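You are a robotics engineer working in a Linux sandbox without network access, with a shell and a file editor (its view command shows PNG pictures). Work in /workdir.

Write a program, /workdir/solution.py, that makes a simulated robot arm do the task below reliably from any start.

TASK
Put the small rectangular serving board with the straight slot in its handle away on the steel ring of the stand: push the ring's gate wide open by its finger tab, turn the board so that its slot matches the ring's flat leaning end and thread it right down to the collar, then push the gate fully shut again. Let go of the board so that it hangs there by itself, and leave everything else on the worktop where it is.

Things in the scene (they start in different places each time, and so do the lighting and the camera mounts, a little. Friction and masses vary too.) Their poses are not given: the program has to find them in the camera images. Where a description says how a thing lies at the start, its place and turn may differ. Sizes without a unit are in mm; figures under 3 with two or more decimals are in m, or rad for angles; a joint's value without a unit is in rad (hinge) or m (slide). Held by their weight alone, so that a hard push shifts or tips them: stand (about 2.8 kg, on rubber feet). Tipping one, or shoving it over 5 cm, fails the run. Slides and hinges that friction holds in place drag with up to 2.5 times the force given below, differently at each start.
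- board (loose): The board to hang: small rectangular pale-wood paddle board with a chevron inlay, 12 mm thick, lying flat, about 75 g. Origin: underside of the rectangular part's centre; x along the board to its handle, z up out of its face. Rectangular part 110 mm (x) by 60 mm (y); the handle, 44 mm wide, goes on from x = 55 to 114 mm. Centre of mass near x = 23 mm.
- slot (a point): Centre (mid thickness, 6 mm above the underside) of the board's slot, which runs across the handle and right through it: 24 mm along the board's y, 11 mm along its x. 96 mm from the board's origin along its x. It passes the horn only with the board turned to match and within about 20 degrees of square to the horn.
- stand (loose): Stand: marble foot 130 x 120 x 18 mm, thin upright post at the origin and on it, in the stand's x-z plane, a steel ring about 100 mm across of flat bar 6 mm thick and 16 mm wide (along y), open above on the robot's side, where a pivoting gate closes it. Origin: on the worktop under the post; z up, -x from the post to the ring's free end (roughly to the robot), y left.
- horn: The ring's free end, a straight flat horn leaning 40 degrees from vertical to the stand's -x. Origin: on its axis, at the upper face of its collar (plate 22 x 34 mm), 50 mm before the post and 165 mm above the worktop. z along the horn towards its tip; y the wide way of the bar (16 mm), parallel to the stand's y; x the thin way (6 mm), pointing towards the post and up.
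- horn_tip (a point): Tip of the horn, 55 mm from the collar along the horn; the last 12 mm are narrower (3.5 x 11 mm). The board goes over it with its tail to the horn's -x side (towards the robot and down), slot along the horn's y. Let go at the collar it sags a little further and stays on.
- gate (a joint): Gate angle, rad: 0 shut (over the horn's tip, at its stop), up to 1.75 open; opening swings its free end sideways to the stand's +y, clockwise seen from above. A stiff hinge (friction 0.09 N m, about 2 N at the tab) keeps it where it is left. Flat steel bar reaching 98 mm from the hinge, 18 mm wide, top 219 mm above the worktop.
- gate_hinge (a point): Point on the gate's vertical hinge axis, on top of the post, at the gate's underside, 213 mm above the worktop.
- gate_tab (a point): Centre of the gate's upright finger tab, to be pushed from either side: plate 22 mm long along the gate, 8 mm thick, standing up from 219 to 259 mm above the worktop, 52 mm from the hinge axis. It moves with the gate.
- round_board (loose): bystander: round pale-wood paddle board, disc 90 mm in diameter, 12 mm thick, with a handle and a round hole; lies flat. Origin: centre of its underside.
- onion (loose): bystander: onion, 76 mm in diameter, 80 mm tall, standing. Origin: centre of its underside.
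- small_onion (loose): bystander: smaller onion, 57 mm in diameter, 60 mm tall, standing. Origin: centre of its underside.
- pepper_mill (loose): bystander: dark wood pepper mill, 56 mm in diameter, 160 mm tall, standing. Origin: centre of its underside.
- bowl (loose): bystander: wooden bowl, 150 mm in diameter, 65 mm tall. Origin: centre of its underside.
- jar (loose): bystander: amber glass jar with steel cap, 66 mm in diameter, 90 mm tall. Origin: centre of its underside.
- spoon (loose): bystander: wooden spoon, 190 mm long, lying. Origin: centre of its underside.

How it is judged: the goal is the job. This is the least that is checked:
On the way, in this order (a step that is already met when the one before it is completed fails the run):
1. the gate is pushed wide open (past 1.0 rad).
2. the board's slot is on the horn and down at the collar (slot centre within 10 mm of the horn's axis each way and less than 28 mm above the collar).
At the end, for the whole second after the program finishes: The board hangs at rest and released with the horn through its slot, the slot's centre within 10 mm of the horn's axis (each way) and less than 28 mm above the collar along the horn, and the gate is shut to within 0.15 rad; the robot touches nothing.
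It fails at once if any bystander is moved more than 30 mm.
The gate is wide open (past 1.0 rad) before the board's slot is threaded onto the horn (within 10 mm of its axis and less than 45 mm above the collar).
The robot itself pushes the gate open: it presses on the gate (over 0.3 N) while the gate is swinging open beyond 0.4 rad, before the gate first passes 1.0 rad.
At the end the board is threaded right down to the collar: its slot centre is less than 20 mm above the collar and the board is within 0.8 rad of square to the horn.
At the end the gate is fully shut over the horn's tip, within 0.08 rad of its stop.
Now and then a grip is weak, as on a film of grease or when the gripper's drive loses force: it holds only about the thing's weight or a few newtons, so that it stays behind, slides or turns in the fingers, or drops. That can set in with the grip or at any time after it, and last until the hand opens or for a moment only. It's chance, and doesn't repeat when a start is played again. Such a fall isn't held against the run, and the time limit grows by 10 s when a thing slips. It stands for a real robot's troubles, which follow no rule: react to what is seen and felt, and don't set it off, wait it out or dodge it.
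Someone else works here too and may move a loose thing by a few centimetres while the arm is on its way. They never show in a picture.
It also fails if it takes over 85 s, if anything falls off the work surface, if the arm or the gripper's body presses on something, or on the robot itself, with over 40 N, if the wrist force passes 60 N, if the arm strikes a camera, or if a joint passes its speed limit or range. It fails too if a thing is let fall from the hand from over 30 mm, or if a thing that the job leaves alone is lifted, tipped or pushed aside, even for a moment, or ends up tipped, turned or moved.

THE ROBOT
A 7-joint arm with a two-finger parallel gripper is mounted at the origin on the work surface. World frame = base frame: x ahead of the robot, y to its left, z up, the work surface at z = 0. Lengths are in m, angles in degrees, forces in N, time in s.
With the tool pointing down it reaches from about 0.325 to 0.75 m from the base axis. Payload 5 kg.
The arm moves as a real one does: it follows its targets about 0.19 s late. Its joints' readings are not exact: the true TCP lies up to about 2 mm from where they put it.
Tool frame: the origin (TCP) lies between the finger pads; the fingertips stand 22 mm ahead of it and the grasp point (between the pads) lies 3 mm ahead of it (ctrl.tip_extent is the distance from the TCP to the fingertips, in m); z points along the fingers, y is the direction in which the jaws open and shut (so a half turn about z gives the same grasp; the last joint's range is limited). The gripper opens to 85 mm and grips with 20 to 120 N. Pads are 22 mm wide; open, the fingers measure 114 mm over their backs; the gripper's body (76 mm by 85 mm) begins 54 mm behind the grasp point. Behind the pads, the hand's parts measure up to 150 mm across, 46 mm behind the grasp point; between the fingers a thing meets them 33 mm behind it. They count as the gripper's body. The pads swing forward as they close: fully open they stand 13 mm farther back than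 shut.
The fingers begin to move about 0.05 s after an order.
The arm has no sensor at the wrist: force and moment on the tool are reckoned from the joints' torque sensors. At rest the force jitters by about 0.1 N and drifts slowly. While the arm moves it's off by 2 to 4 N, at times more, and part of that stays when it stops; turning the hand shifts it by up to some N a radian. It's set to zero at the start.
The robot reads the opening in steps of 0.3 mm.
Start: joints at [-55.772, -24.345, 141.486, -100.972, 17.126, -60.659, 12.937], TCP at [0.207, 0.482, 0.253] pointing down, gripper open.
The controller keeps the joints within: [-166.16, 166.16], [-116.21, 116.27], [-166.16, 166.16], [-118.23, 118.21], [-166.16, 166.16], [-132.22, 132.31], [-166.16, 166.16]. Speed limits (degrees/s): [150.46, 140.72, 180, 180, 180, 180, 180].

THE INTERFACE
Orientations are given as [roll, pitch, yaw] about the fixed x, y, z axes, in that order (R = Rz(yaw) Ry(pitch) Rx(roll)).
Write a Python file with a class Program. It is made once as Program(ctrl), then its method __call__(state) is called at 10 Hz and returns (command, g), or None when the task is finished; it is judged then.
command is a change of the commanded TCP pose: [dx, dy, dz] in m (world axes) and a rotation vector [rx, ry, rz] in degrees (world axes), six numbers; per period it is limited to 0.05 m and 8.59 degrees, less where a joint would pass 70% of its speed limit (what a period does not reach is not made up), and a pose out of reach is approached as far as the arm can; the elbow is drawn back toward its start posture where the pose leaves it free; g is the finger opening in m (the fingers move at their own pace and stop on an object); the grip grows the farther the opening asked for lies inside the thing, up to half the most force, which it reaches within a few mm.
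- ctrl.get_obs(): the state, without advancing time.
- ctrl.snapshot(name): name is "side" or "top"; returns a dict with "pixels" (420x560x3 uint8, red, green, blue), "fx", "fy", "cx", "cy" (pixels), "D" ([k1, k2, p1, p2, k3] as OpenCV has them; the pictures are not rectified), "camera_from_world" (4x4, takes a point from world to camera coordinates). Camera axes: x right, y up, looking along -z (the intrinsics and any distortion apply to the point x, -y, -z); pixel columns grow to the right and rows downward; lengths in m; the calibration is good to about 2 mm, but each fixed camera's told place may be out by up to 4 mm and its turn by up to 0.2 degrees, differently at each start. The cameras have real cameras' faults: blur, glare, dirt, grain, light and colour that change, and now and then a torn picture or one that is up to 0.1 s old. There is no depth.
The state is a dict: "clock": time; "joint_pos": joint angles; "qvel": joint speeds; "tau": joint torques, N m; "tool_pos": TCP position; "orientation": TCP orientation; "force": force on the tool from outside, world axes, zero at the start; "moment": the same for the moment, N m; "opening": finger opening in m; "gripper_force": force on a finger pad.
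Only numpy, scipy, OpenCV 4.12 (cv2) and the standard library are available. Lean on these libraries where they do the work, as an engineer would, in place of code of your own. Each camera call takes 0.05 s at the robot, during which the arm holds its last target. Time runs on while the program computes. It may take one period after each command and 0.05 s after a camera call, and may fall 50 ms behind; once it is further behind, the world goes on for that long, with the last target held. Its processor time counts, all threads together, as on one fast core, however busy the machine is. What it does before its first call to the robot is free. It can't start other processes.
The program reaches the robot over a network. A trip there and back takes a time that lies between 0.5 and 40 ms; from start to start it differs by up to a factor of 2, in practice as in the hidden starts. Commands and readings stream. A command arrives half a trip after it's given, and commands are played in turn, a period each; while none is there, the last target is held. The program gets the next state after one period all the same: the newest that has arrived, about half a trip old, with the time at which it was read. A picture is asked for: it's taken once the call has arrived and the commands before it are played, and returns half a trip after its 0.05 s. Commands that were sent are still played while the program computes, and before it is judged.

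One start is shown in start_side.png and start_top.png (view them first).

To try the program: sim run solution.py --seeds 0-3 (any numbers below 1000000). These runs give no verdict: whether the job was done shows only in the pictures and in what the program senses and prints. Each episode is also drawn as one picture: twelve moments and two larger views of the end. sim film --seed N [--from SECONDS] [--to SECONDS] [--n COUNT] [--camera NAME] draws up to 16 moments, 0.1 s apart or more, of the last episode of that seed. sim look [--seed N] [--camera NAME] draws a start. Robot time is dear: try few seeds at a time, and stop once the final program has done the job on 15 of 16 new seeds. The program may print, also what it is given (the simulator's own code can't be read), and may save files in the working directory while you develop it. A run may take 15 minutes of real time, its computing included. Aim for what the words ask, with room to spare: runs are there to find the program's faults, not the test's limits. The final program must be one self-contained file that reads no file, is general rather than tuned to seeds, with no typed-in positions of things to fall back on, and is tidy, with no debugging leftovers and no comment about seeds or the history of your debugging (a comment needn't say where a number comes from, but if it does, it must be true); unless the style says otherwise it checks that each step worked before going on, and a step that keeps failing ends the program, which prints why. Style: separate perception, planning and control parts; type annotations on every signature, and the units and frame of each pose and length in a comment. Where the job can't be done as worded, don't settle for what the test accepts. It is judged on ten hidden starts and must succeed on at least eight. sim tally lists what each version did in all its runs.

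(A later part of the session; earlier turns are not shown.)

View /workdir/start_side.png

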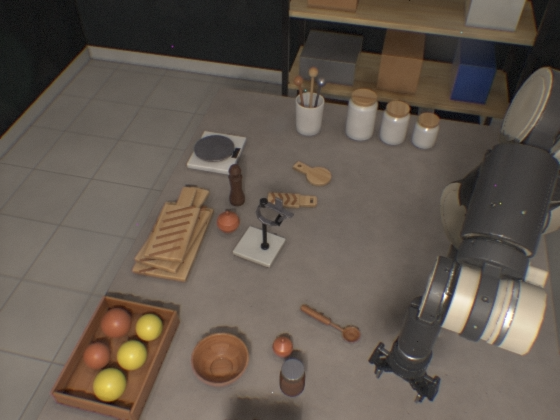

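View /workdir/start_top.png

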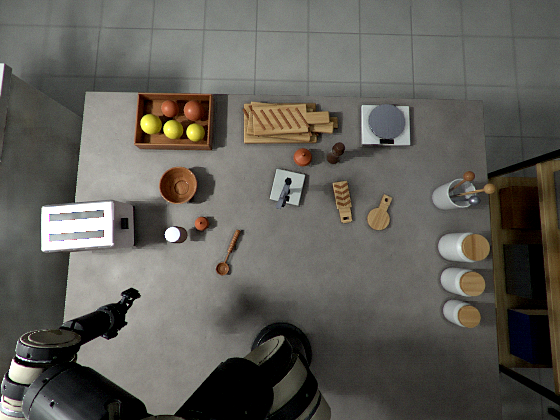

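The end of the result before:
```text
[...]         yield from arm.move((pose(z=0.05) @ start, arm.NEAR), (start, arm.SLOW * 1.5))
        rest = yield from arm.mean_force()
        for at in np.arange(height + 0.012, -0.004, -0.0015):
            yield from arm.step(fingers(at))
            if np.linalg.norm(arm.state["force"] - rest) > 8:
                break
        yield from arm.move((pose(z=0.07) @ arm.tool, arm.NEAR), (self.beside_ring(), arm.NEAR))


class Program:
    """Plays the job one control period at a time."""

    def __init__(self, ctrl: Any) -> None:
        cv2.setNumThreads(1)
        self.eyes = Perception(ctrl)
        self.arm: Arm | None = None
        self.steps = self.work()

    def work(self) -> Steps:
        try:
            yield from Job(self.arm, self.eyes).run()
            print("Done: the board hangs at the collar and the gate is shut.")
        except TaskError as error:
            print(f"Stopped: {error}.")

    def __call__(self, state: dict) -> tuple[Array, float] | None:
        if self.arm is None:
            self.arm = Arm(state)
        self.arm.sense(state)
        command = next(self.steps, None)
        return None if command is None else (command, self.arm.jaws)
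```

```bash
cd /workdir && PYTHONPATH=dev python3 - <<'E'
from ed import *
rep('''        if np.linalg.norm((arm.target - self.stand @ HORN)[:3, 3]) < 0.18:
''','''        x, y, z = (inv(self.stand) @ arm.target)[:3, 3]  # TCP, m, stand frame
        if -0.28 < x < 0 and abs(y) < 0.05 and z > 0.07:  # in front of the horn, so the board may be on it
''')
rep('''    def hand(self, height: float) -> Array:
        return self.plan''','''    def hand(self, height: float) -> Array:
        """TCP pose that holds the board `height` (m) above the collar."""
        return self.plan''')
rep('''self.state["gripper_force"] > 30''','''self.state["gripper_force"] > 30  # N''')
save()
E
md5sum solution.py; sim run solution.py --seeds 600-603 | grep -v drawn; python3 dev/ends.py 600 601 602 603; sim tally | tail -1
```

View /workdir/dev/z.png

```text
b14a987b3734bdec6771a5564cd78c4b  solution.py
seed 600: ran (81.58 s, 4.77 s of it while the program computed)
  peaks (forces smoothed over 0.04 s; joint_speed as a share of its limit): {'wrist_N': 19.85, 'joint_speed': 0.57}
  printed:
    The board slipped out of the fingers.
    The board slipped out of the fingers.
    Done: the board hangs at the collar and the gate is shut.
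seed 601: ran (59.1 s, 3.99 s of it while the program computed)
  peaks (forces smoothed over 0.04 s; joint_speed as a share of its limit): {'wrist_N': 19.11, 'joint_speed': 0.67}
  printed:
    Stopped: the board lies out of reach, or too close to other things for the hand to get at it.
seed 602: ran (51.26 s, 2.56 s of it while the program computed)
  peaks (forces smoothed over 0.04 s; joint_speed as a share of its limit): {'wrist_N': 22.16, 'joint_speed': 0.48}
  printed:
    Done: the board hangs at the collar and the gate is shut.
seed 603: ran (59.42 s, 2.42 s of it while the program computed)
  peaks (forces smoothed over 0.04 s; joint_speed as a share of its limit): {'wrist_N': 22.94, 'joint_speed': 0.6}
  printed:
    Done: the board hangs at the collar and the gate is shut.
4 run
version 33, solution.py as it stands: 4 runs, on seeds 600-603; peak wrist force 23 N, highest fall 3 mm, largest shift of a thing to be left alone 0 mm
```

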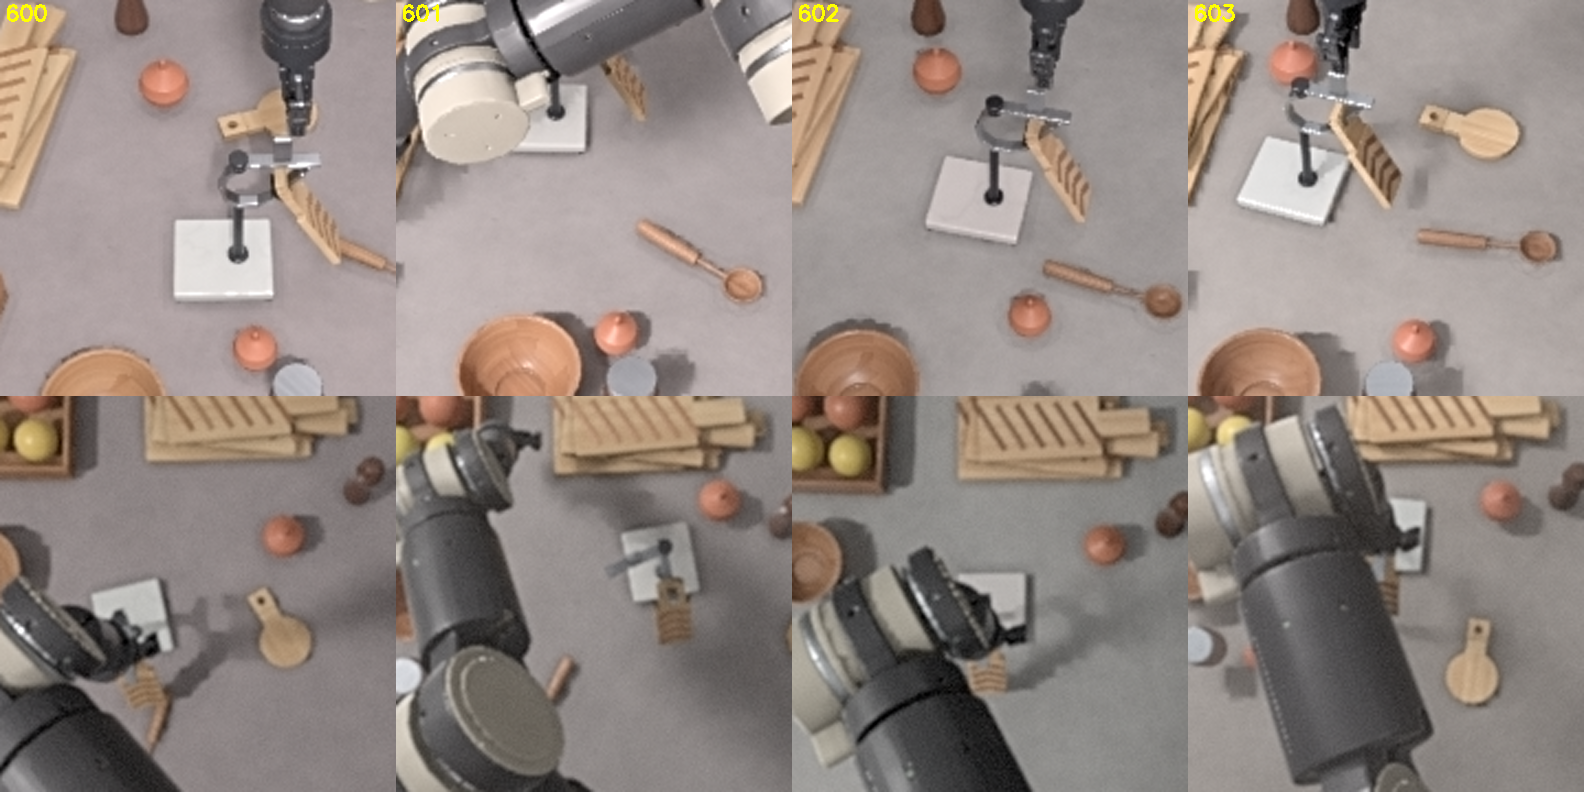

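```bash
cd /workdir && cat solution.py
```

```bash
cd /workdir && cat dev/go; cat dev/hook.py 2>/dev/null | head -80; ls dev
```

```text
"""Hang the slotted serving board on the stand's ring and shut the gate over it.

Conventions: lengths in m and angles in rad unless a comment says otherwise (shapes
are written in mm). A pose is a 4x4 matrix, given in the world frame unless a comment
names another. Object frames are those of the task description.

The arm cannot fold tightly enough to hold its hand square to the horn, so the board is
carried by its tail with the hand leaning over its handle. Where that grasp is out of
reach or obstructed, the board is first laid down somewhere better.
"""
from __future__ import annotations

from dataclasses import dataclass
from typing import Any, Callable, Generator, Sequence

import cv2
import numpy as np
from scipy import ndimage
from scipy.spatial.transform import Rotation

Array = np.ndarray
Outline = Sequence[tuple[float, float]]  # counter-clockwise corners, mm
Steps = Generator[Array, None, Any]  # yields one command per control period


class TaskError(Exception):
    """A step failed for good; the message says why."""


class BoardLost(Exception):
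    """The board has left the fingers."""


# ----------------------------------------------------------------------------- geometry

def pose(x: float = 0, y: float = 0, z: float = 0, roll: float = 0, pitch: float = 0, yaw: float = 0) -> Array:
    """Translation (m) and rotation Rz(yaw) Ry(pitch) Rx(roll), in the parent frame."""
    frame = np.eye(4)
    frame[:3, :3], frame[:3, 3] = Rotation.from_euler("xyz", (roll, pitch, yaw)).as_matrix(), (x, y, z)
    return frame


def transform(frame: Array, points: Array) -> Array:
    """Points (..., 3) of `frame`, expressed in its parent."""
    return points @ frame[:3, :3].T + frame[:3, 3]


def yaw_of(frame: Array) -> float:
    """Heading of the frame's x axis."""
    return float(np.arctan2(frame[1, 0], frame[0, 0]))


def wrap(angle: Any) -> Any:
    return (angle + np.pi) % (2 * np.pi) - np.pi


def pose_error(target: Array, actual: Array) -> Array:
    """Translation (m) and rotation vector (rad) from `actual` to `target`, world axes."""
    turn = Rotation.from_matrix(target[..., :3, :3] @ np.swapaxes(actual[..., :3, :3], -1, -2))
    return np.concatenate([target[..., :3, 3] - actual[..., :3, 3], turn.as_rotvec()], -1)


def rectangle(x0: float, x1: float, half_width: float) -> Outline:
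    return [(x0, -half_width), (x1, -half_width), (x1, half_width), (x0, half_width)]


def disc(radius: float, x: float = 0) -> Outline:
    return [(x + radius * np.cos(a), radius * np.sin(a)) for a in np.arange(12) * np.pi / 6]


def corners(outline: Outline, z: float) -> Array:
    """An outline (mm) at height z (mm) as 3D points in m."""
    return np.column_stack([outline, np.full(len(outline), z)]) / 1000


inv = np.linalg.inv
POINT_DOWN = np.diag([1.0, -1.0, -1.0, 1.0])  # tool frame in a frame whose z points up

FOOT_CENTRE = np.array([0.020, 0.0])  # of the stand's foot, m along the stand's x and y
FOOT_SPAN = np.array([0.065, 0.060])  # its half size, m
FOOT_HEIGHT = 0.018  # m above the worktop
HORN = pose(-0.050, 0, 0.165, pitch=np.radians(-40))  # m and rad, in the stand frame
HORN_LENGTH = 0.055  # collar to tip, m along the horn's z
HORN_SHOULDER = 0.043  # where the narrow tip begins, m along the horn's z
TAB_RADIUS = 0.063  # hinge axis to the tab's outer edge, m
TAB_HALF_THICKNESS = 0.004  # m
GATE_TOP = 0.219  # m above the worktop

SLOT = pose(0.096, 0, 0.006)  # m, in the board frame
BOARD_WIDTH = 0.060  # m along the board's y
BOARD_THICKNESS = 0.012  # m along the board's z
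BOARD_END = 0.114  # handle's end, m along the board's x
BOARD_CENTRE = 0.023  # centre of mass, m along the board's x
# Outlines: mm, in the x-y plane of the thing's own frame.
BOARD_OUTLINE = [(-55, -30), (55, -30), (55, -22), (109, -22), (114, -15),
                 (114, 15), (109, 22), (55, 22), (55, 30), (-55, 30)]
SLOT_OUTLINE = rectangle(90.5, 101.5, 12)
CHEVRONS = [[(x - 12, -27), (x - 2, -27), (x + 11, -1), (x + 11, 1), (x - 2, 27), (x - 12, 27), (x + 1, 0)]
            for x in (-37, -13, 11, 35)]
ROUND_BOARD_OUTLINES = [disc(46), rectangle(0, 104, 15)]

PAD_HALF_WIDTH = 0.011  # m along the tool's x
TIP_AHEAD_ON_BOARD = 0.0174  # TCP to the fingertips with the jaws at the board's width, m along the tool's z
TIP_AHEAD_ON_TAB = 0.0205  # the same with the jaws at GATE_GAP


def on_horn(stand: Array, height: float, tilt: float, roll: float = 0, offset: Sequence[float] = (0, 0)) -> Array:
    """Board pose with its underside `height` (m) above the collar, along the horn.

    It lies `tilt` flatter than square to the horn and is turned by `roll` about its own length.
    `offset` (m) moves the slot along the horn's x and y.
    """
    return stand @ HORN @ pose(*offset, height + SLOT[2, 3], roll, tilt) @ inv(SLOT)


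# --------------------------------------------------------------------------- perception

class View:
    """A camera's picture (median of a few, which drops torn ones) and its projection."""

    def __init__(self, name: str, shots: list[dict], blur: float, bias: Array) -> None:
        """`blur` in pixels; `bias` (m, world) is added to the camera's told place."""
        self.name = name
        self.image = np.median([s["pixels"] for s in shots], axis=0).astype(np.float32)
        self.camera = shots[-1]
        self.blur = blur
        self.from_world = self.camera["camera_from_world"] @ pose(*-bias)
        self.eye = inv(self.from_world)[:3, 3]

    def project(self, points: Array) -> Array:
        """World points (..., 3) to pixels (..., 2)."""
        c = self.camera
        p = transform(self.from_world, points)
        x, y = -p[..., 0] / p[..., 2], p[..., 1] / p[..., 2]
        k1, k2, p1, p2, k3 = c["D"]
        r2 = x * x + y * y
        radial = 1 + r2 * (k1 + r2 * (k2 + r2 * k3))
        return np.stack([c["fx"] * (x * radial + 2 * p1 * x * y + p2 * (r2 + 2 * x * x)) + c["cx"],
                         c["fy"] * (y * radial + p1 * (r2 + 2 * y * y) + 2 * p2 * x * y) + c["cy"]], -1)

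    def sample(self, channel: Array, points: Array) -> Array:
        """Values of a picture-sized array at a grid of world points (rows, columns, 3)."""
        return cv2.remap(channel, self.project(points).astype(np.float32), None, cv2.INTER_LINEAR,
                         borderMode=cv2.BORDER_REPLICATE)

    def brightness(self) -> Array:
        return np.log(self.image.min(axis=2) + 10)

    def warmth(self) -> Array:
        """How much redder than the worktop each pixel is: about 0 on it, over 0.2 on wood."""
        ratio = np.log((self.image[..., 0] + 10) / (self.image[..., 2] + 10))
        return ratio - np.median(self.sample(ratio, plane_grid(REACH_CENTRE, REACH_SPAN, 0, 0.02)))

    def silhouette(self, *parts: Part) -> Array:
        """Mask of the pixels that meshes at the given poses cover, with a pixel to spare."""
        mask = np.zeros(self.image.shape[:2], np.uint8)
        for mesh, frame in parts:
            mesh.draw(mask, self.project(transform(frame, mesh.points)))
        return cv2.dilate(mask, np.ones((3, 3), np.uint8)) > 0


class Mesh:
    """Flat faces in drawing order; faces with the same name share one colour."""

    def __init__(self) -> None:
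        self.points = np.zeros((0, 3))  # m, object frame
        self.faces: list[tuple[slice, int]] = []
        self.names = ["background"]

    def add_face(self, name: str, points: Array) -> None:
        if name not in self.names:
            self.names.append(name)
        first = len(self.points)
        self.faces.append((slice(first, first + len(points)), self.names.index(name)))
        self.points = np.vstack([self.points, points])

    def add_prism(self, name: str, outline: Outline, z0: float, z1: float,
                  frame: Array = np.eye(4), smooth: bool = False) -> None:
        """`outline` drawn out from z0 to z1 (mm) in `frame`, a pose in the object frame."""
        low, high = transform(frame, corners(outline, z0)), transform(frame, corners(outline, z1))
        for i in range(len(low)):
            self.add_face(f"{name} side {0 if smooth else i}", np.array([low[i - 1], low[i], high[i], high[i - 1]]))
        self.add_face(f"{name} bottom", low[::-1])
        self.add_face(f"{name} top", high)

    def draw(self, canvas: Array, pixels: Array) -> None:
        """Paint the colour index of each face that is turned to the camera."""
        fixed = np.round(pixels * 16).astype(np.int32)
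        for span, label in self.faces:
            if cv2.contourArea(fixed[span], oriented=True) < 0:
                cv2.fillPoly(canvas, [fixed[span]], label, shift=4)


Part = tuple[Mesh, Array]  # a mesh and its pose


def round_board_mesh() -> Mesh:
    """The other board, with a margin."""
    mesh = Mesh()
    mesh.add_prism("wood", disc(58), 0, 12)
    mesh.add_prism("wood", rectangle(0, 118, 28), 0, 12)
    return mesh


def board_mesh() -> Mesh:
    mesh = Mesh()
    mesh.add_prism("wood", BOARD_OUTLINE, 0, 12)
    mesh.add_face("slot", corners(SLOT_OUTLINE, 12))
    for chevron in CHEVRONS:
        mesh.add_face("inlay", corners(chevron, 12))
    return mesh


def stand_mesh(gate_angle: float) -> Mesh:
    """The stand; sizes that the task does not give were measured in the pictures."""
    mesh = Mesh()
    mesh.add_prism("foot", rectangle(-44.5, 84, 59), 2, 18)
    mesh.add_prism("flange", disc(14.4), 18, 25.5, smooth=True)
    mesh.add_prism("post", disc(6.2), 25.5, 138, smooth=True)
    ring = np.array([(-48, 162.5), (-41, 148.5), (-26, 141.5), (2, 141.5),
                     (18, 155), (20.5, 174), (14, 196), (2.5, 208)])  # (x, z) of the bar's bends, mm
    for i in np.argsort(ring[1:, 1] + ring[:-1, 1]):
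        run = ring[i + 1] - ring[i]
        mesh.add_prism(f"ring {i}", rectangle(-3, 3, 8), -1, np.linalg.norm(run) + 1,
                       pose(ring[i, 0] / 1000, 0, ring[i, 1] / 1000, pitch=np.arctan2(*run)))
    mesh.add_prism("collar", rectangle(-10, 10, 16), -4.5, 0, HORN, smooth=True)
    mesh.add_prism("horn", rectangle(-3, 3, 8), 0, 43, HORN)
    mesh.add_prism("horn", rectangle(-1.75, 1.75, 5.5), 43, 55, HORN)
    mesh.add_prism("boss", disc(8.4), 206, 213, smooth=True)
    mesh.add_prism("gate", rectangle(-98, 0, 9), 213, 219, pose(yaw=-gate_angle))
    mesh.add_prism("cap", disc(11), 215, 226, smooth=True)
    mesh.add_prism("tab", rectangle(-63, -41, 4), 219, 259, pose(yaw=-gate_angle))
    return mesh


def hand_mesh() -> Mesh:
    """A generous envelope of the hand and wrist in the tool frame, to mask what they hide."""
    mesh = Mesh()
    for side in (-1, 1):
        mesh.add_prism("finger", rectangle(-13, 13, 11), -30, 19, pose(y=side * 0.040))
    mesh.add_prism("links", rectangle(-20, 20, 68), -85, -22)
    mesh.add_prism("body", disc(44), -290, -50)
    mesh.add_prism("wrist", disc(110), -420, -280)
    return mesh


REACH_CENTRE = np.array([0.55, 0.0])  # middle of the part of the worktop that is searched, m, world
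REACH_SPAN = np.array([0.35, 0.52])  # its half size, m
GRID = 0.004  # cell of the coarse searches, m
TEMPLATE_CELLS = 27  # half size of their templates, cells


def plane_grid(centre: Array, span: Array, z: float, cell: float) -> Array:
    """World points (rows along y, columns along x, 3) within `span` of `centre` at height z."""
    x, y = np.meshgrid(*(np.arange(c - s, c + s, cell) for c, s in zip(centre, span)))
    return np.stack([x, y, np.full_like(x, z)], -1)


def template(outlines: Sequence[Outline], frame: Array) -> Array:
    """Filled outlines on the coarse grid; `frame` is their pose about the template's middle."""
    fine, size = 4, 2 * TEMPLATE_CELLS + 1
    canvas = np.zeros((size * fine, size * fine), np.float32)
    for outline in outlines:
        cells = transform(frame, corners(outline, 0))[:, :2] / GRID + TEMPLATE_CELLS
        cv2.fillPoly(canvas, [np.round(((cells + 0.5) * fine - 0.5) * 16).astype(np.int32)], 1.0, shift=4)
    return cv2.GaussianBlur(cv2.resize(canvas, (size, size), interpolation=cv2.INTER_AREA), (0, 0), 0.7)


def search_plane(view: View, channels: Sequence[Array], z: float, templates: dict[float, Sequence[Array]],
                 centre: Array, span: Array, mixes: Sequence[Sequence[float]] = ((1,),)) -> tuple[Array, float]:
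    """Best match of a flat thing at height z, given a template per yaw and channel.

    Returns its pose on the worktop and its score: the best of the `mixes` of the channels' correlations.
    """
    grid = plane_grid(centre, span + TEMPLATE_CELLS * GRID, z, GRID)
    grain = 0.005 * (np.indices(grid.shape[:2]).sum(0) % 2).astype(np.float32)  # keeps blank areas from correlating
    pictures = [view.sample(channel.astype(np.float32), grid) + grain for channel in channels]
    matches = []
    for yaw, patterns in templates.items():
        correlations = [cv2.matchTemplate(*pair, cv2.TM_CCOEFF_NORMED) for pair in zip(pictures, patterns)]
        _, score, _, (column, row) = cv2.minMaxLoc(np.tensordot(mixes, correlations, 1).max(0))
        matches.append((score, *grid[row + TEMPLATE_CELLS, column + TEMPLATE_CELLS, :2], yaw))
    score, x, y, yaw = max(matches)
    return pose(x, y, yaw=yaw), score


def detail(channel: Array) -> Array:
    """What is left of a picture without its features wider than the inlay's stripes."""
    return channel - cv2.GaussianBlur(channel, (0, 0), 2)


class Patch:
    """Part of a picture, explained as a mesh with one free colour per face on a smooth background."""

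    FINE = 5  # supersampling

    def __init__(self, view: View, mesh: Mesh, frame: Array, hidden: Array) -> None:
        self.view, self.mesh = view, mesh
        pixels = view.project(transform(frame, mesh.points))
        size = view.image.shape[1::-1]
        self.corner = np.clip(pixels.min(0) - 8, 0, size).astype(int)
        far = np.clip(pixels.max(0) + 9, 0, size).astype(int)
        if np.any(far - self.corner < 8):
            raise TaskError("the work is outside the camera's picture")
        self.window = np.s_[self.corner[1]:far[1], self.corner[0]:far[0]]
        self.image, self.visible = view.image[self.window], ~hidden[self.window]
        rows, columns = self.visible.shape
        self.bins = (np.add.outer(np.arange(rows * self.FINE) // self.FINE * columns,
                                  np.arange(columns * self.FINE) // self.FINE) * len(mesh.names))
        self.fit_colours(frame)

    def coverage(self, frame: Array) -> Array:
        """Share of each pixel that each colour covers: (rows, columns, colours)."""
        labels = np.zeros(self.bins.shape, np.uint8)
        pixels = self.view.project(transform(frame, self.mesh.points)) - self.corner
        self.mesh.draw(labels, (pixels + 0.5) * self.FINE - 0.5)
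        shape = (*self.visible.shape, len(self.mesh.names))
        counts = np.bincount((self.bins + labels).ravel(), minlength=int(np.prod(shape)))
        return counts.reshape(shape).astype(np.float32) / self.FINE ** 2

    def fit_colours(self, frame: Array) -> None:
        """Estimate the background, the faces' colours and robust pixel weights at this pose."""
< truncated lines 323-1129 >
...nd

    def update_stand(self, view: View, *occluders: Part) -> float:
        """Find the stand again; returns how far (m) its horn has moved. If hidden, it is where it was last seen."""
        found = self.eyes.find_stand(view, self.gate_angle, self.stand, [self.hand_part(), *occluders])
        if found is None:
            print("The stand is hidden in this picture.")
            return 0.0
        moved = np.linalg.norm(((found - self.stand) @ HORN)[:3, 3])
        self.stand = found
        return float(moved)

    def survey_again(self) -> Steps:
        """Take the arm out of both cameras' way and find everything anew."""
        arm = self.arm
        arm.jaws = self.APPROACH_JAWS
        aside = pose(z=self.TRAVEL_HEIGHT - self.out_of_the_way[2, 3]) @ self.out_of_the_way
        yield from arm.move((self.raised(self.TRAVEL_HEIGHT), arm.CARRY), (aside, arm.FAST), within=None)
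        self.stand, self.board, self.obstacles = self.eyes.survey(self.gate_angle)

    def raised(self, height: float) -> Array:
        """The commanded TCP pose, lifted to at least `height`."""
        return pose(z=max(height - self.arm.target[2, 3], 0)) @ self.arm.target

    # The gate

    def straddle_tab(self) -> Steps:
        """From travel height: lower the fingers on both sides of the tab."""
        arm = self.arm
        arm.jaws = GATE_GAP
        for _ in range(3):
            yield from arm.move((gate_hand(self.stand, self.gate_angle, 0, 0.055), arm.FAST))
            if self.update_stand(self.eyes.look()) < 0.006:
                break
        yield from arm.move((gate_hand(self.stand, self.gate_angle, 0), arm.NEAR), within=None)

    def swing_gate(self, angle: float) -> Steps:
        """Push the tab round to `angle`; returns the finger's force (N) late in the swing."""
        arm = self.arm
        push = 1 if angle > self.gate_angle else -1
        yield from arm.move((gate_hand(self.stand, self.gate_angle, push), arm.SLOW), within=None)
        forces = []
        share = np.convolve(np.linspace(0, 1, 18), np.ones(4) / 4, "full")[:18]
        for s in np.concatenate([share, np.linspace(share[-1], 1, 4)[1:]]):
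            yield from arm.step(gate_hand(self.stand, self.gate_angle + s * (angle - self.gate_angle), push))
            forces.append(arm.state["gripper_force"])
        yield from arm.wait(2)
        return float(np.median(forces[-7:]))

    def leave_tab(self) -> Steps:
        arm = self.arm
        yield from arm.move((gate_hand(self.stand, self.gate_angle, 0), arm.NEAR),
                            (gate_hand(self.stand, self.gate_angle, 0, 0.065), arm.NEAR * 1.5), within=None)

    def open_gate(self) -> Steps:
        arm = self.arm
        yield from arm.move((self.raised(self.TRAVEL_HEIGHT), arm.FAST), within=None)
        for _ in range(3):
            yield from self.straddle_tab()
            if (yield from self.swing_gate(GATE_WIDE)) > 0.3:
                self.gate_angle = GATE_WIDE
                yield from self.leave_tab()
                return
            yield from arm.move((self.raised(self.TRAVEL_HEIGHT), arm.NEAR), within=None)
        raise TaskError("the finger does not meet the gate's tab")

    def shut_gate(self) -> Steps:
        """Swing the gate nearly shut with the arm; the finger alone then feels for its stop."""
        arm = self.arm
        for _ in range(2):
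            yield from self.straddle_tab()
            drag = yield from self.swing_gate(0.10)
            stopped = False
            if drag > 0.3:
                for self.gate_angle in (0.10, -0.08):
                    arm.jaws = GATE_GAP
                    yield from arm.move((gate_hand(self.stand, self.gate_angle, -1), arm.SLOW))
                    while arm.jaws > 0.014 and not stopped:
                        arm.jaws -= 0.0015
                        yield from arm.wait(1)
                        stopped = arm.state["gripper_force"] > drag + 0.8
                    if stopped:
                        break
                arm.jaws, self.gate_angle = GATE_GAP, 0.0
            yield from self.leave_tab()
            if stopped:
                yield from arm.settle()
                return
        raise TaskError("the gate does not come to its stop")

    # Taking the board

    def hover_over_board(self) -> Steps:
        """Bring the hand over the board and find the board from there."""
        arm = self.arm
        arm.jaws = self.APPROACH_JAWS
        for attempt in range(2):
            hover = PickPlanner(self.obstacles, self.stand).hover(self.board)
            legs = [(hover, arm.CARRY)]
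            if np.linalg.norm((hover - arm.target)[:2, 3]) > 0.1:
                legs.insert(0, (pose(z=self.TRAVEL_HEIGHT - HOVER_HEIGHT) @ hover, arm.FAST))
            yield from arm.move(*legs, within=arm.ROUGH)
            found, score = self.eyes.find_board(self.eyes.look(), self.board, self.stand_part(), self.hand_part())
            if score > self.eyes.SURE_SCORE:
                self.board = found
                return
            if attempt or np.linalg.norm((found - self.board)[:3, 3]) < 0.008:
                return
            yield from self.survey_again()

    def grasp(self, grip: Grip) -> Steps:
        """Close on the board and lift it off the worktop; returns whether it is held."""
        arm = self.arm
        tool = self.board @ grip.tool()
        yield from arm.move((pose(z=0.04) @ tool, arm.CARRY), within=arm.ROUGH)
        yield from arm.move((tool, arm.NEAR * 0.6))
        # The pads swing forward as they squeeze, so the firm grip waits until the board is off the worktop.
        for arm.jaws in (0.068, 0.062, 0.060, self.LIGHT_JAWS):
            yield from arm.wait(1)
        for rise in (0.001, 0.002, 0.002, 0.002):
            yield from arm.step(pose(z=rise) @ tool)
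        arm.jaws = self.FIRM_JAWS
        yield from arm.wait(3)
        arm.carrying = arm.holds_board() and arm.grips_firmly()
        if not arm.carrying:
            print("The grip does not hold.")
            arm.jaws = self.APPROACH_JAWS
            yield from arm.wait(2)
        return arm.carrying

    def ease_grip(self) -> Steps:
        """Loosen the fingers until the board can give way in them."""
        arm = self.arm
        arm.jaws = max(arm.jaws, self.LIGHT_JAWS)
        for _ in range(5):
            yield from arm.wait(3)
            if arm.state["gripper_force"] < 24:
                return
            arm.jaws += 0.0003

    def set_down(self, tool: Array) -> Steps:
        """From just above: lower the board to the worktop in a grip that gives way, and let go."""
        arm = self.arm
        yield from self.ease_grip()
        yield from arm.move((pose(z=0.0015) @ tool, arm.SLOW))
        arm.carrying, arm.jaws = False, self.APPROACH_JAWS
        yield from arm.wait(3)

    def draw_board_in(self, tool: Array, move: Array) -> Steps:
        """From TCP pose `tool` behind the board, slide it by `move` (m, world) with both fingertips."""
        arm = self.arm
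        arm.jaws = BOARD_WIDTH - 0.012  # spreads them on both sides of its centre of mass
        end = pose(*move * (1 + FETCH_GAP / np.linalg.norm(move))) @ tool
        yield from arm.move((pose(z=0.04) @ tool, arm.CARRY), within=arm.ROUGH)
        yield from arm.move((tool, arm.NEAR * 0.6))
        yield from arm.move((end, arm.NEAR * 0.6), within=arm.ROUGH)
        yield from arm.move((pose(*-0.2 * move[:2], 0.04) @ end, arm.NEAR), within=None)
        self.board = pose(*move) @ self.board

    def take_board(self, grip: Grip) -> Steps:
        """End with the board in `grip`, just off the worktop."""
        arm, staged = self.arm, False
        for _ in range(self.ATTEMPTS + 2):
            yield from self.hover_over_board()
            planner = PickPlanner(self.obstacles, self.stand)
            if planner.can_take(self.board, grip, staged):
                if (yield from self.grasp(grip)):
                    return
                continue
            if (fetch := planner.fetch(self.board)) is not None:
                yield from self.draw_board_in(*fetch)
                continue
            spot, turning, lift = planner.transfer(self.board, grip)
            if (yield from self.grasp(turning)):
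                tool = spot @ turning.tool()
                yield from arm.move((pose(z=lift) @ self.board @ turning.tool(), arm.NEAR),
                                    (pose(z=lift) @ tool, arm.CARRY), (pose(z=0.012) @ tool, arm.NEAR))
                yield from self.set_down(tool)
                self.board, staged = spot, True
        raise TaskError("the board could not be taken in the grip needed to hang it")

    def lay_board_down(self, grip: Grip, droop: float) -> Steps:
        """Put back a board that has turned in the fingers: its handle lands first and it is drawn flat."""
        arm = self.arm
        held = Grip(grip.along, float(np.clip(grip.lean - droop, 0, np.radians(60))))
        places = PickPlanner(self.obstacles, self.stand).staging(self.board, [held], grip)
        if not places:
            raise TaskError("there is no free place on which to lay the board down")
        spot = places[0][0]
        tool = spot @ held.tool()
        length = BOARD_END - grip.along
        arc = [pose(*spot[:2, 0] * length * (1 - np.cos(a)) * 0.5, 0.012 + length * np.sin(a)) @ tool
               for a in np.linspace(np.pi / 2, 0, 6)]
        yield from arm.move((self.raised(self.TRAVEL_HEIGHT), arm.CARRY),
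                            (pose(z=self.TRAVEL_HEIGHT - arc[0][2, 3]) @ arc[0], arm.CARRY), (arc[0], arm.CARRY))
        yield from self.ease_grip()
        yield from arm.move(*((point, arm.NEAR * 0.6) for point in arc[1:]), within=None)
        yield from self.set_down(tool)
        self.board = spot

    # Hanging it

    def hang_board(self, grip: Grip) -> Steps:
        """Thread the held board and let go; returns False if it had to be laid down again."""
        arm = self.arm
        for attempt in range(3):
            show = HangPlan(self.stand, grip).showing()
            above = pose(z=SHOW_HEADROOM) @ show  # also gives a second look another background
            way = [] if attempt else [(self.raised(self.TRAVEL_HEIGHT), arm.CARRY), (above, arm.CARRY)]
            yield from arm.move(*way, (above if attempt == 1 else show, arm.NEAR * 0.7))
            yield from arm.wait(1)
            view, board = self.eyes.look(), arm.tool @ inv(grip.tool())
            self.update_stand(view, (self.eyes.board, board))
            moved, droop = self.eyes.measure_grip(view, board, board @ grip.pivot(), self.hand_part())
            if moved is None or not arm.grips_firmly():
                print("The board has moved in the fingers." if moved is None else "The grip has gone weak.")
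                yield from self.lay_board_down(grip, droop)
                return False
            # Board and stand were measured in one picture, so the camera's errors cancel here.
            if (yield from Threading(arm, HangPlan(pose(*-moved) @ self.stand, grip)).run()):
                arm.carrying = False
                for arm.jaws in (self.LIGHT_JAWS, 0.0597, 0.060, 0.061, 0.066):
                    yield from arm.wait(1)
                return True
        raise TaskError("the slot does not go over the horn")

    def check_board(self) -> Steps:
        """After the board has left the hand: whether it hangs at the collar. If not, find where it lies."""
        arm = self.arm
        arm.jaws = self.APPROACH_JAWS
        yield from arm.wait(2)
        x, y, z = (inv(self.stand) @ arm.target)[:3, 3]  # TCP, m, stand frame
        if -0.28 < x < 0 and abs(y) < 0.05 and z > 0.07:  # in front of the horn, so the board may be on it
            back = arm.target @ pose(z=-0.09)
            yield from arm.move((back, arm.NEAR), (self.beside_ring(), arm.CARRY * 0.7))
            for seated in (0.010, 0.013, 0.013):  # m; the sag alone lifts the slot about 4 mm off the collar
                view = self.eyes.look()
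                self.update_stand(view, (self.eyes.board, on_horn(self.stand, 0, -0.35)))
                height = self.eyes.find_hung_board(view, self.stand, self.hand_part())
                if height is None:
                    break
                if height < seated:
                    return True
                yield from self.press_board_down(height)
            else:
                raise TaskError("the board is stuck part of the way down the horn")
        else:
            yield from arm.move((self.raised(HOVER_HEIGHT + 0.03), arm.CARRY))
        if not self.eyes.board_fell:
            self.board, score = self.eyes.find_board(self.eyes.look(), None, self.stand_part(), self.hand_part())
            self.eyes.board_fell = score < self.eyes.SURE_SCORE
        if self.eyes.board_fell:
            yield from self.survey_again()
        return False

    def beside_ring(self) -> Array:
        """TCP pose above the horn from which the side camera sees the whole stand."""
        return hand_down(self.stand @ pose(-0.04, 0, self.TRAVEL_HEIGHT))

    def press_board_down(self, height: float) -> Steps:
        """Slide a board that hangs too high to the collar, with a fingertip on each side of the horn."""
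        arm = self.arm
        arm.jaws = 0.028

        def fingers(at: float) -> Array:
            """TCP pose whose fingertips' edge touches the board when it is `at` (m) above the collar."""
            leading_corner = (on_horn(self.stand, at, -0.3) @ SLOT @ pose(0.004, 0, BOARD_THICKNESS / 2))[:3, 3]
            return hand_down(pose(*leading_corner, yaw=yaw_of(self.stand))) @ pose(-PAD_HALF_WIDTH, 0, -0.0215)

        start = fingers(height + 0.012)
        yield from arm.move((pose(z=0.05) @ start, arm.NEAR), (start, arm.SLOW * 1.5))
        rest = yield from arm.mean_force()
        for at in np.arange(height + 0.012, -0.004, -0.0015):
            yield from arm.step(fingers(at))
            if np.linalg.norm(arm.state["force"] - rest) > 8:
                break
        yield from arm.move((pose(z=0.07) @ arm.tool, arm.NEAR), (self.beside_ring(), arm.NEAR))


class Program:
    """Plays the job one control period at a time."""

    def __init__(self, ctrl: Any) -> None:
        cv2.setNumThreads(1)
        self.eyes = Perception(ctrl)
        self.arm: Arm | None = None
        self.steps = self.work()

    def work(self) -> Steps:
        try:
            yield from Job(self.arm, self.eyes).run()
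            print("Done: the board hangs at the collar and the gate is shut.")
        except TaskError as error:
            print(f"Stopped: {error}.")

    def __call__(self, state: dict) -> tuple[Array, float] | None:
        if self.arm is None:
            self.arm = Arm(state)
        self.arm.sense(state)
        command = next(self.steps, None)
        return None if command is None else (command, self.arm.jaws)
```

```text
cd /workdir; cat solution.py dev/hook.py $2 > dev/dbg.py; sim run dev/dbg.py --seeds $1 > dev/last.txt; cat dev/last.txt >> dev/all.txt; grep -vE "^ +0.0 |straddle_tab|set_down|printed|drawn" dev/last.txt | cut -c1-220

# ---- dev hooks
import pickle as _pk, inspect as _in
np.set_printoptions(precision=1,suppress=True,linewidth=200)
_L=dict(log=[],looks=[],fits=[]);_P=[None];_stack=[]
def _t(): return '%5.1f'%_P[0].arm.state['clock']
def _f(T): return np.array([T[0,3]*1e3,T[1,3]*1e3,np.degrees(yaw_of(T))])
def _wrap(name):
    g=getattr(Job,name)
    def w(self,*a,**k):
        _stack.append(name);t=_t()
        try: r=yield from g(self,*a,**k)
        finally: _stack.pop()
        if name not in('leave_tab',):print(t,_t(),name,r if r is not None else '',np.round(self.arm.state['joint_pos']).astype(int))
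        return r
    setattr(Job,name,w)
for _n,_g in list(vars(Job).items()):
    if _in.isgeneratorfunction(_g) and _n not in('run','open_gate','take_board','hang_board'):_wrap(_n)
def _spy(cls,name,show):
    g=getattr(cls,name)
    def w(self,*a,**k):
        r=g(self,*a,**k);x=show(r,a)
        if x is not None:print(_t(),'     ',name,*x)
        return r
    setattr(cls,name,w)
_spy(Perception,'find_stand',lambda r,a:[None if r is None else _f(r)])
_spy(Perception,'find_board',lambda r,a:[_f(r[0]),round(r[1],2)])
_spy(Perception,'find_raised_board',lambda r,a:[None] if r is None else [r[0]*1e3,round(np.degrees(r[1]),1),*[round(x,2) for x in r[2:]]])
_spy(Perception,'look',lambda r,a:_L['looks'].append((_t(),r.image.astype('u1'),{k:v for k,v in r.camera.items() if k!='pixels'},r.from_world,_P[0].arm.tool.copy())))
_spy(PickPlanner,'transfer',lambda r,a:[_f(r[0]),*r[1:]])
_rf=refine
def refine(view,mesh,place,steps,hidden):
    x=_rf(view,mesh,place,steps,hidden);_L['fits'].append((len(_L['looks']),view.image.astype('u1'),view.project(transform(place(x),mesh.points)),mesh.faces,hidden));return x
_spy(Perception,'measure_grip',lambda r,a:[None if r[0] is None else r[0]*1e3])
_spy(Perception,'find_hung_board',lambda r,a:[r and round(r*1e3,1)])
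_th=Threading.run
def _thread(self):
    _L.setdefault('thread',[]).append((len(_L['log']),self.plan.stand,self.plan.grip.tool()));print('plan',round(np.degrees(self.plan.grip.lean)),np.degrees(self.plan.attitudes).round().tolist());_stack.append('thread');t=_t();k=len(_L['log'])
    try:r=yield from _th(self)
    finally:_stack.pop()
    print(t,_t(),'THREAD',r,self.offset*1e3,'peak %.1f'%max(np.linalg.norm(l[1]['force']-self.rest) for l in _L['log'][k:]),np.round(self.arm.state['joint_pos']).astype(int));return r
Threading.run=_thread
_ce=Threading.centre
def _centre(self,a):
    r=yield from _ce(self,a);print(_t(),'      centre',a,r,self.offset*1e3);return r
Threading.centre=_centre
_call=Program.__call__
def _c(self,st):
    _P[0]=self
    try:r=_call(self,st)
    except Exception:
        import traceback;print(traceback.format_exc());r=None
    _L['log'].append((_stack[-1] if _stack else '',st,self.arm.tool.copy(),self.arm.target.copy(),self.arm.jaws))
    if r is None or len(_L["log"])%50==0 or np.linalg.norm(st["force"])>30:
        k=int(_L['looks'][0][2]['camera_from_world'][0,3]*1e7)%100000
        _pk.dump(_L,open('/workdir/dev/runs/%d.pkl'%k,'wb'))
        if r is None:print('log',k)
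    return r
Program.__call__=_c
X.npy
X2.npy
all.txt
big.py
c1.py
cal.py
calb.py
cfit.py
csim.py
dbg.py
diag.py
dist.npy
dist.py
drop1.pkl
drop2.pkl
dropoff.py
dropoff2.py
drops.py
ed.py
ends.py
ex.pkl
ex.py
ex0.pkl
ex2.py
f506.png
fe.py
fit.py
fits.py
g55.py
go
grab.py
held.py
hook.py
hung.py
iA.py
iB.py
iC.py
iD.py
iE.py
iF.py
iR.py
inj.py
kin.py
kin2.py
kin3.py
kin4.py
kin5.py
last.txt
looks
man.py
off.py
reach.py
ridge.py
runs
s0.pkl
s1.pkl
s10.pkl
s11.pkl
s2.pkl
s3.pkl
s4.pkl
s5.pkl
s6.pkl
s7.pkl
s8.pkl
s9.pkl
show.py
side.png
stop.py
stop2.py
stop3.py
stress.py
sweep.py
t2.py
top.png
tr.py
v.py
v2.py
v27.py
v8.py
vis.py
wind.py
wind2.py
z.png
```

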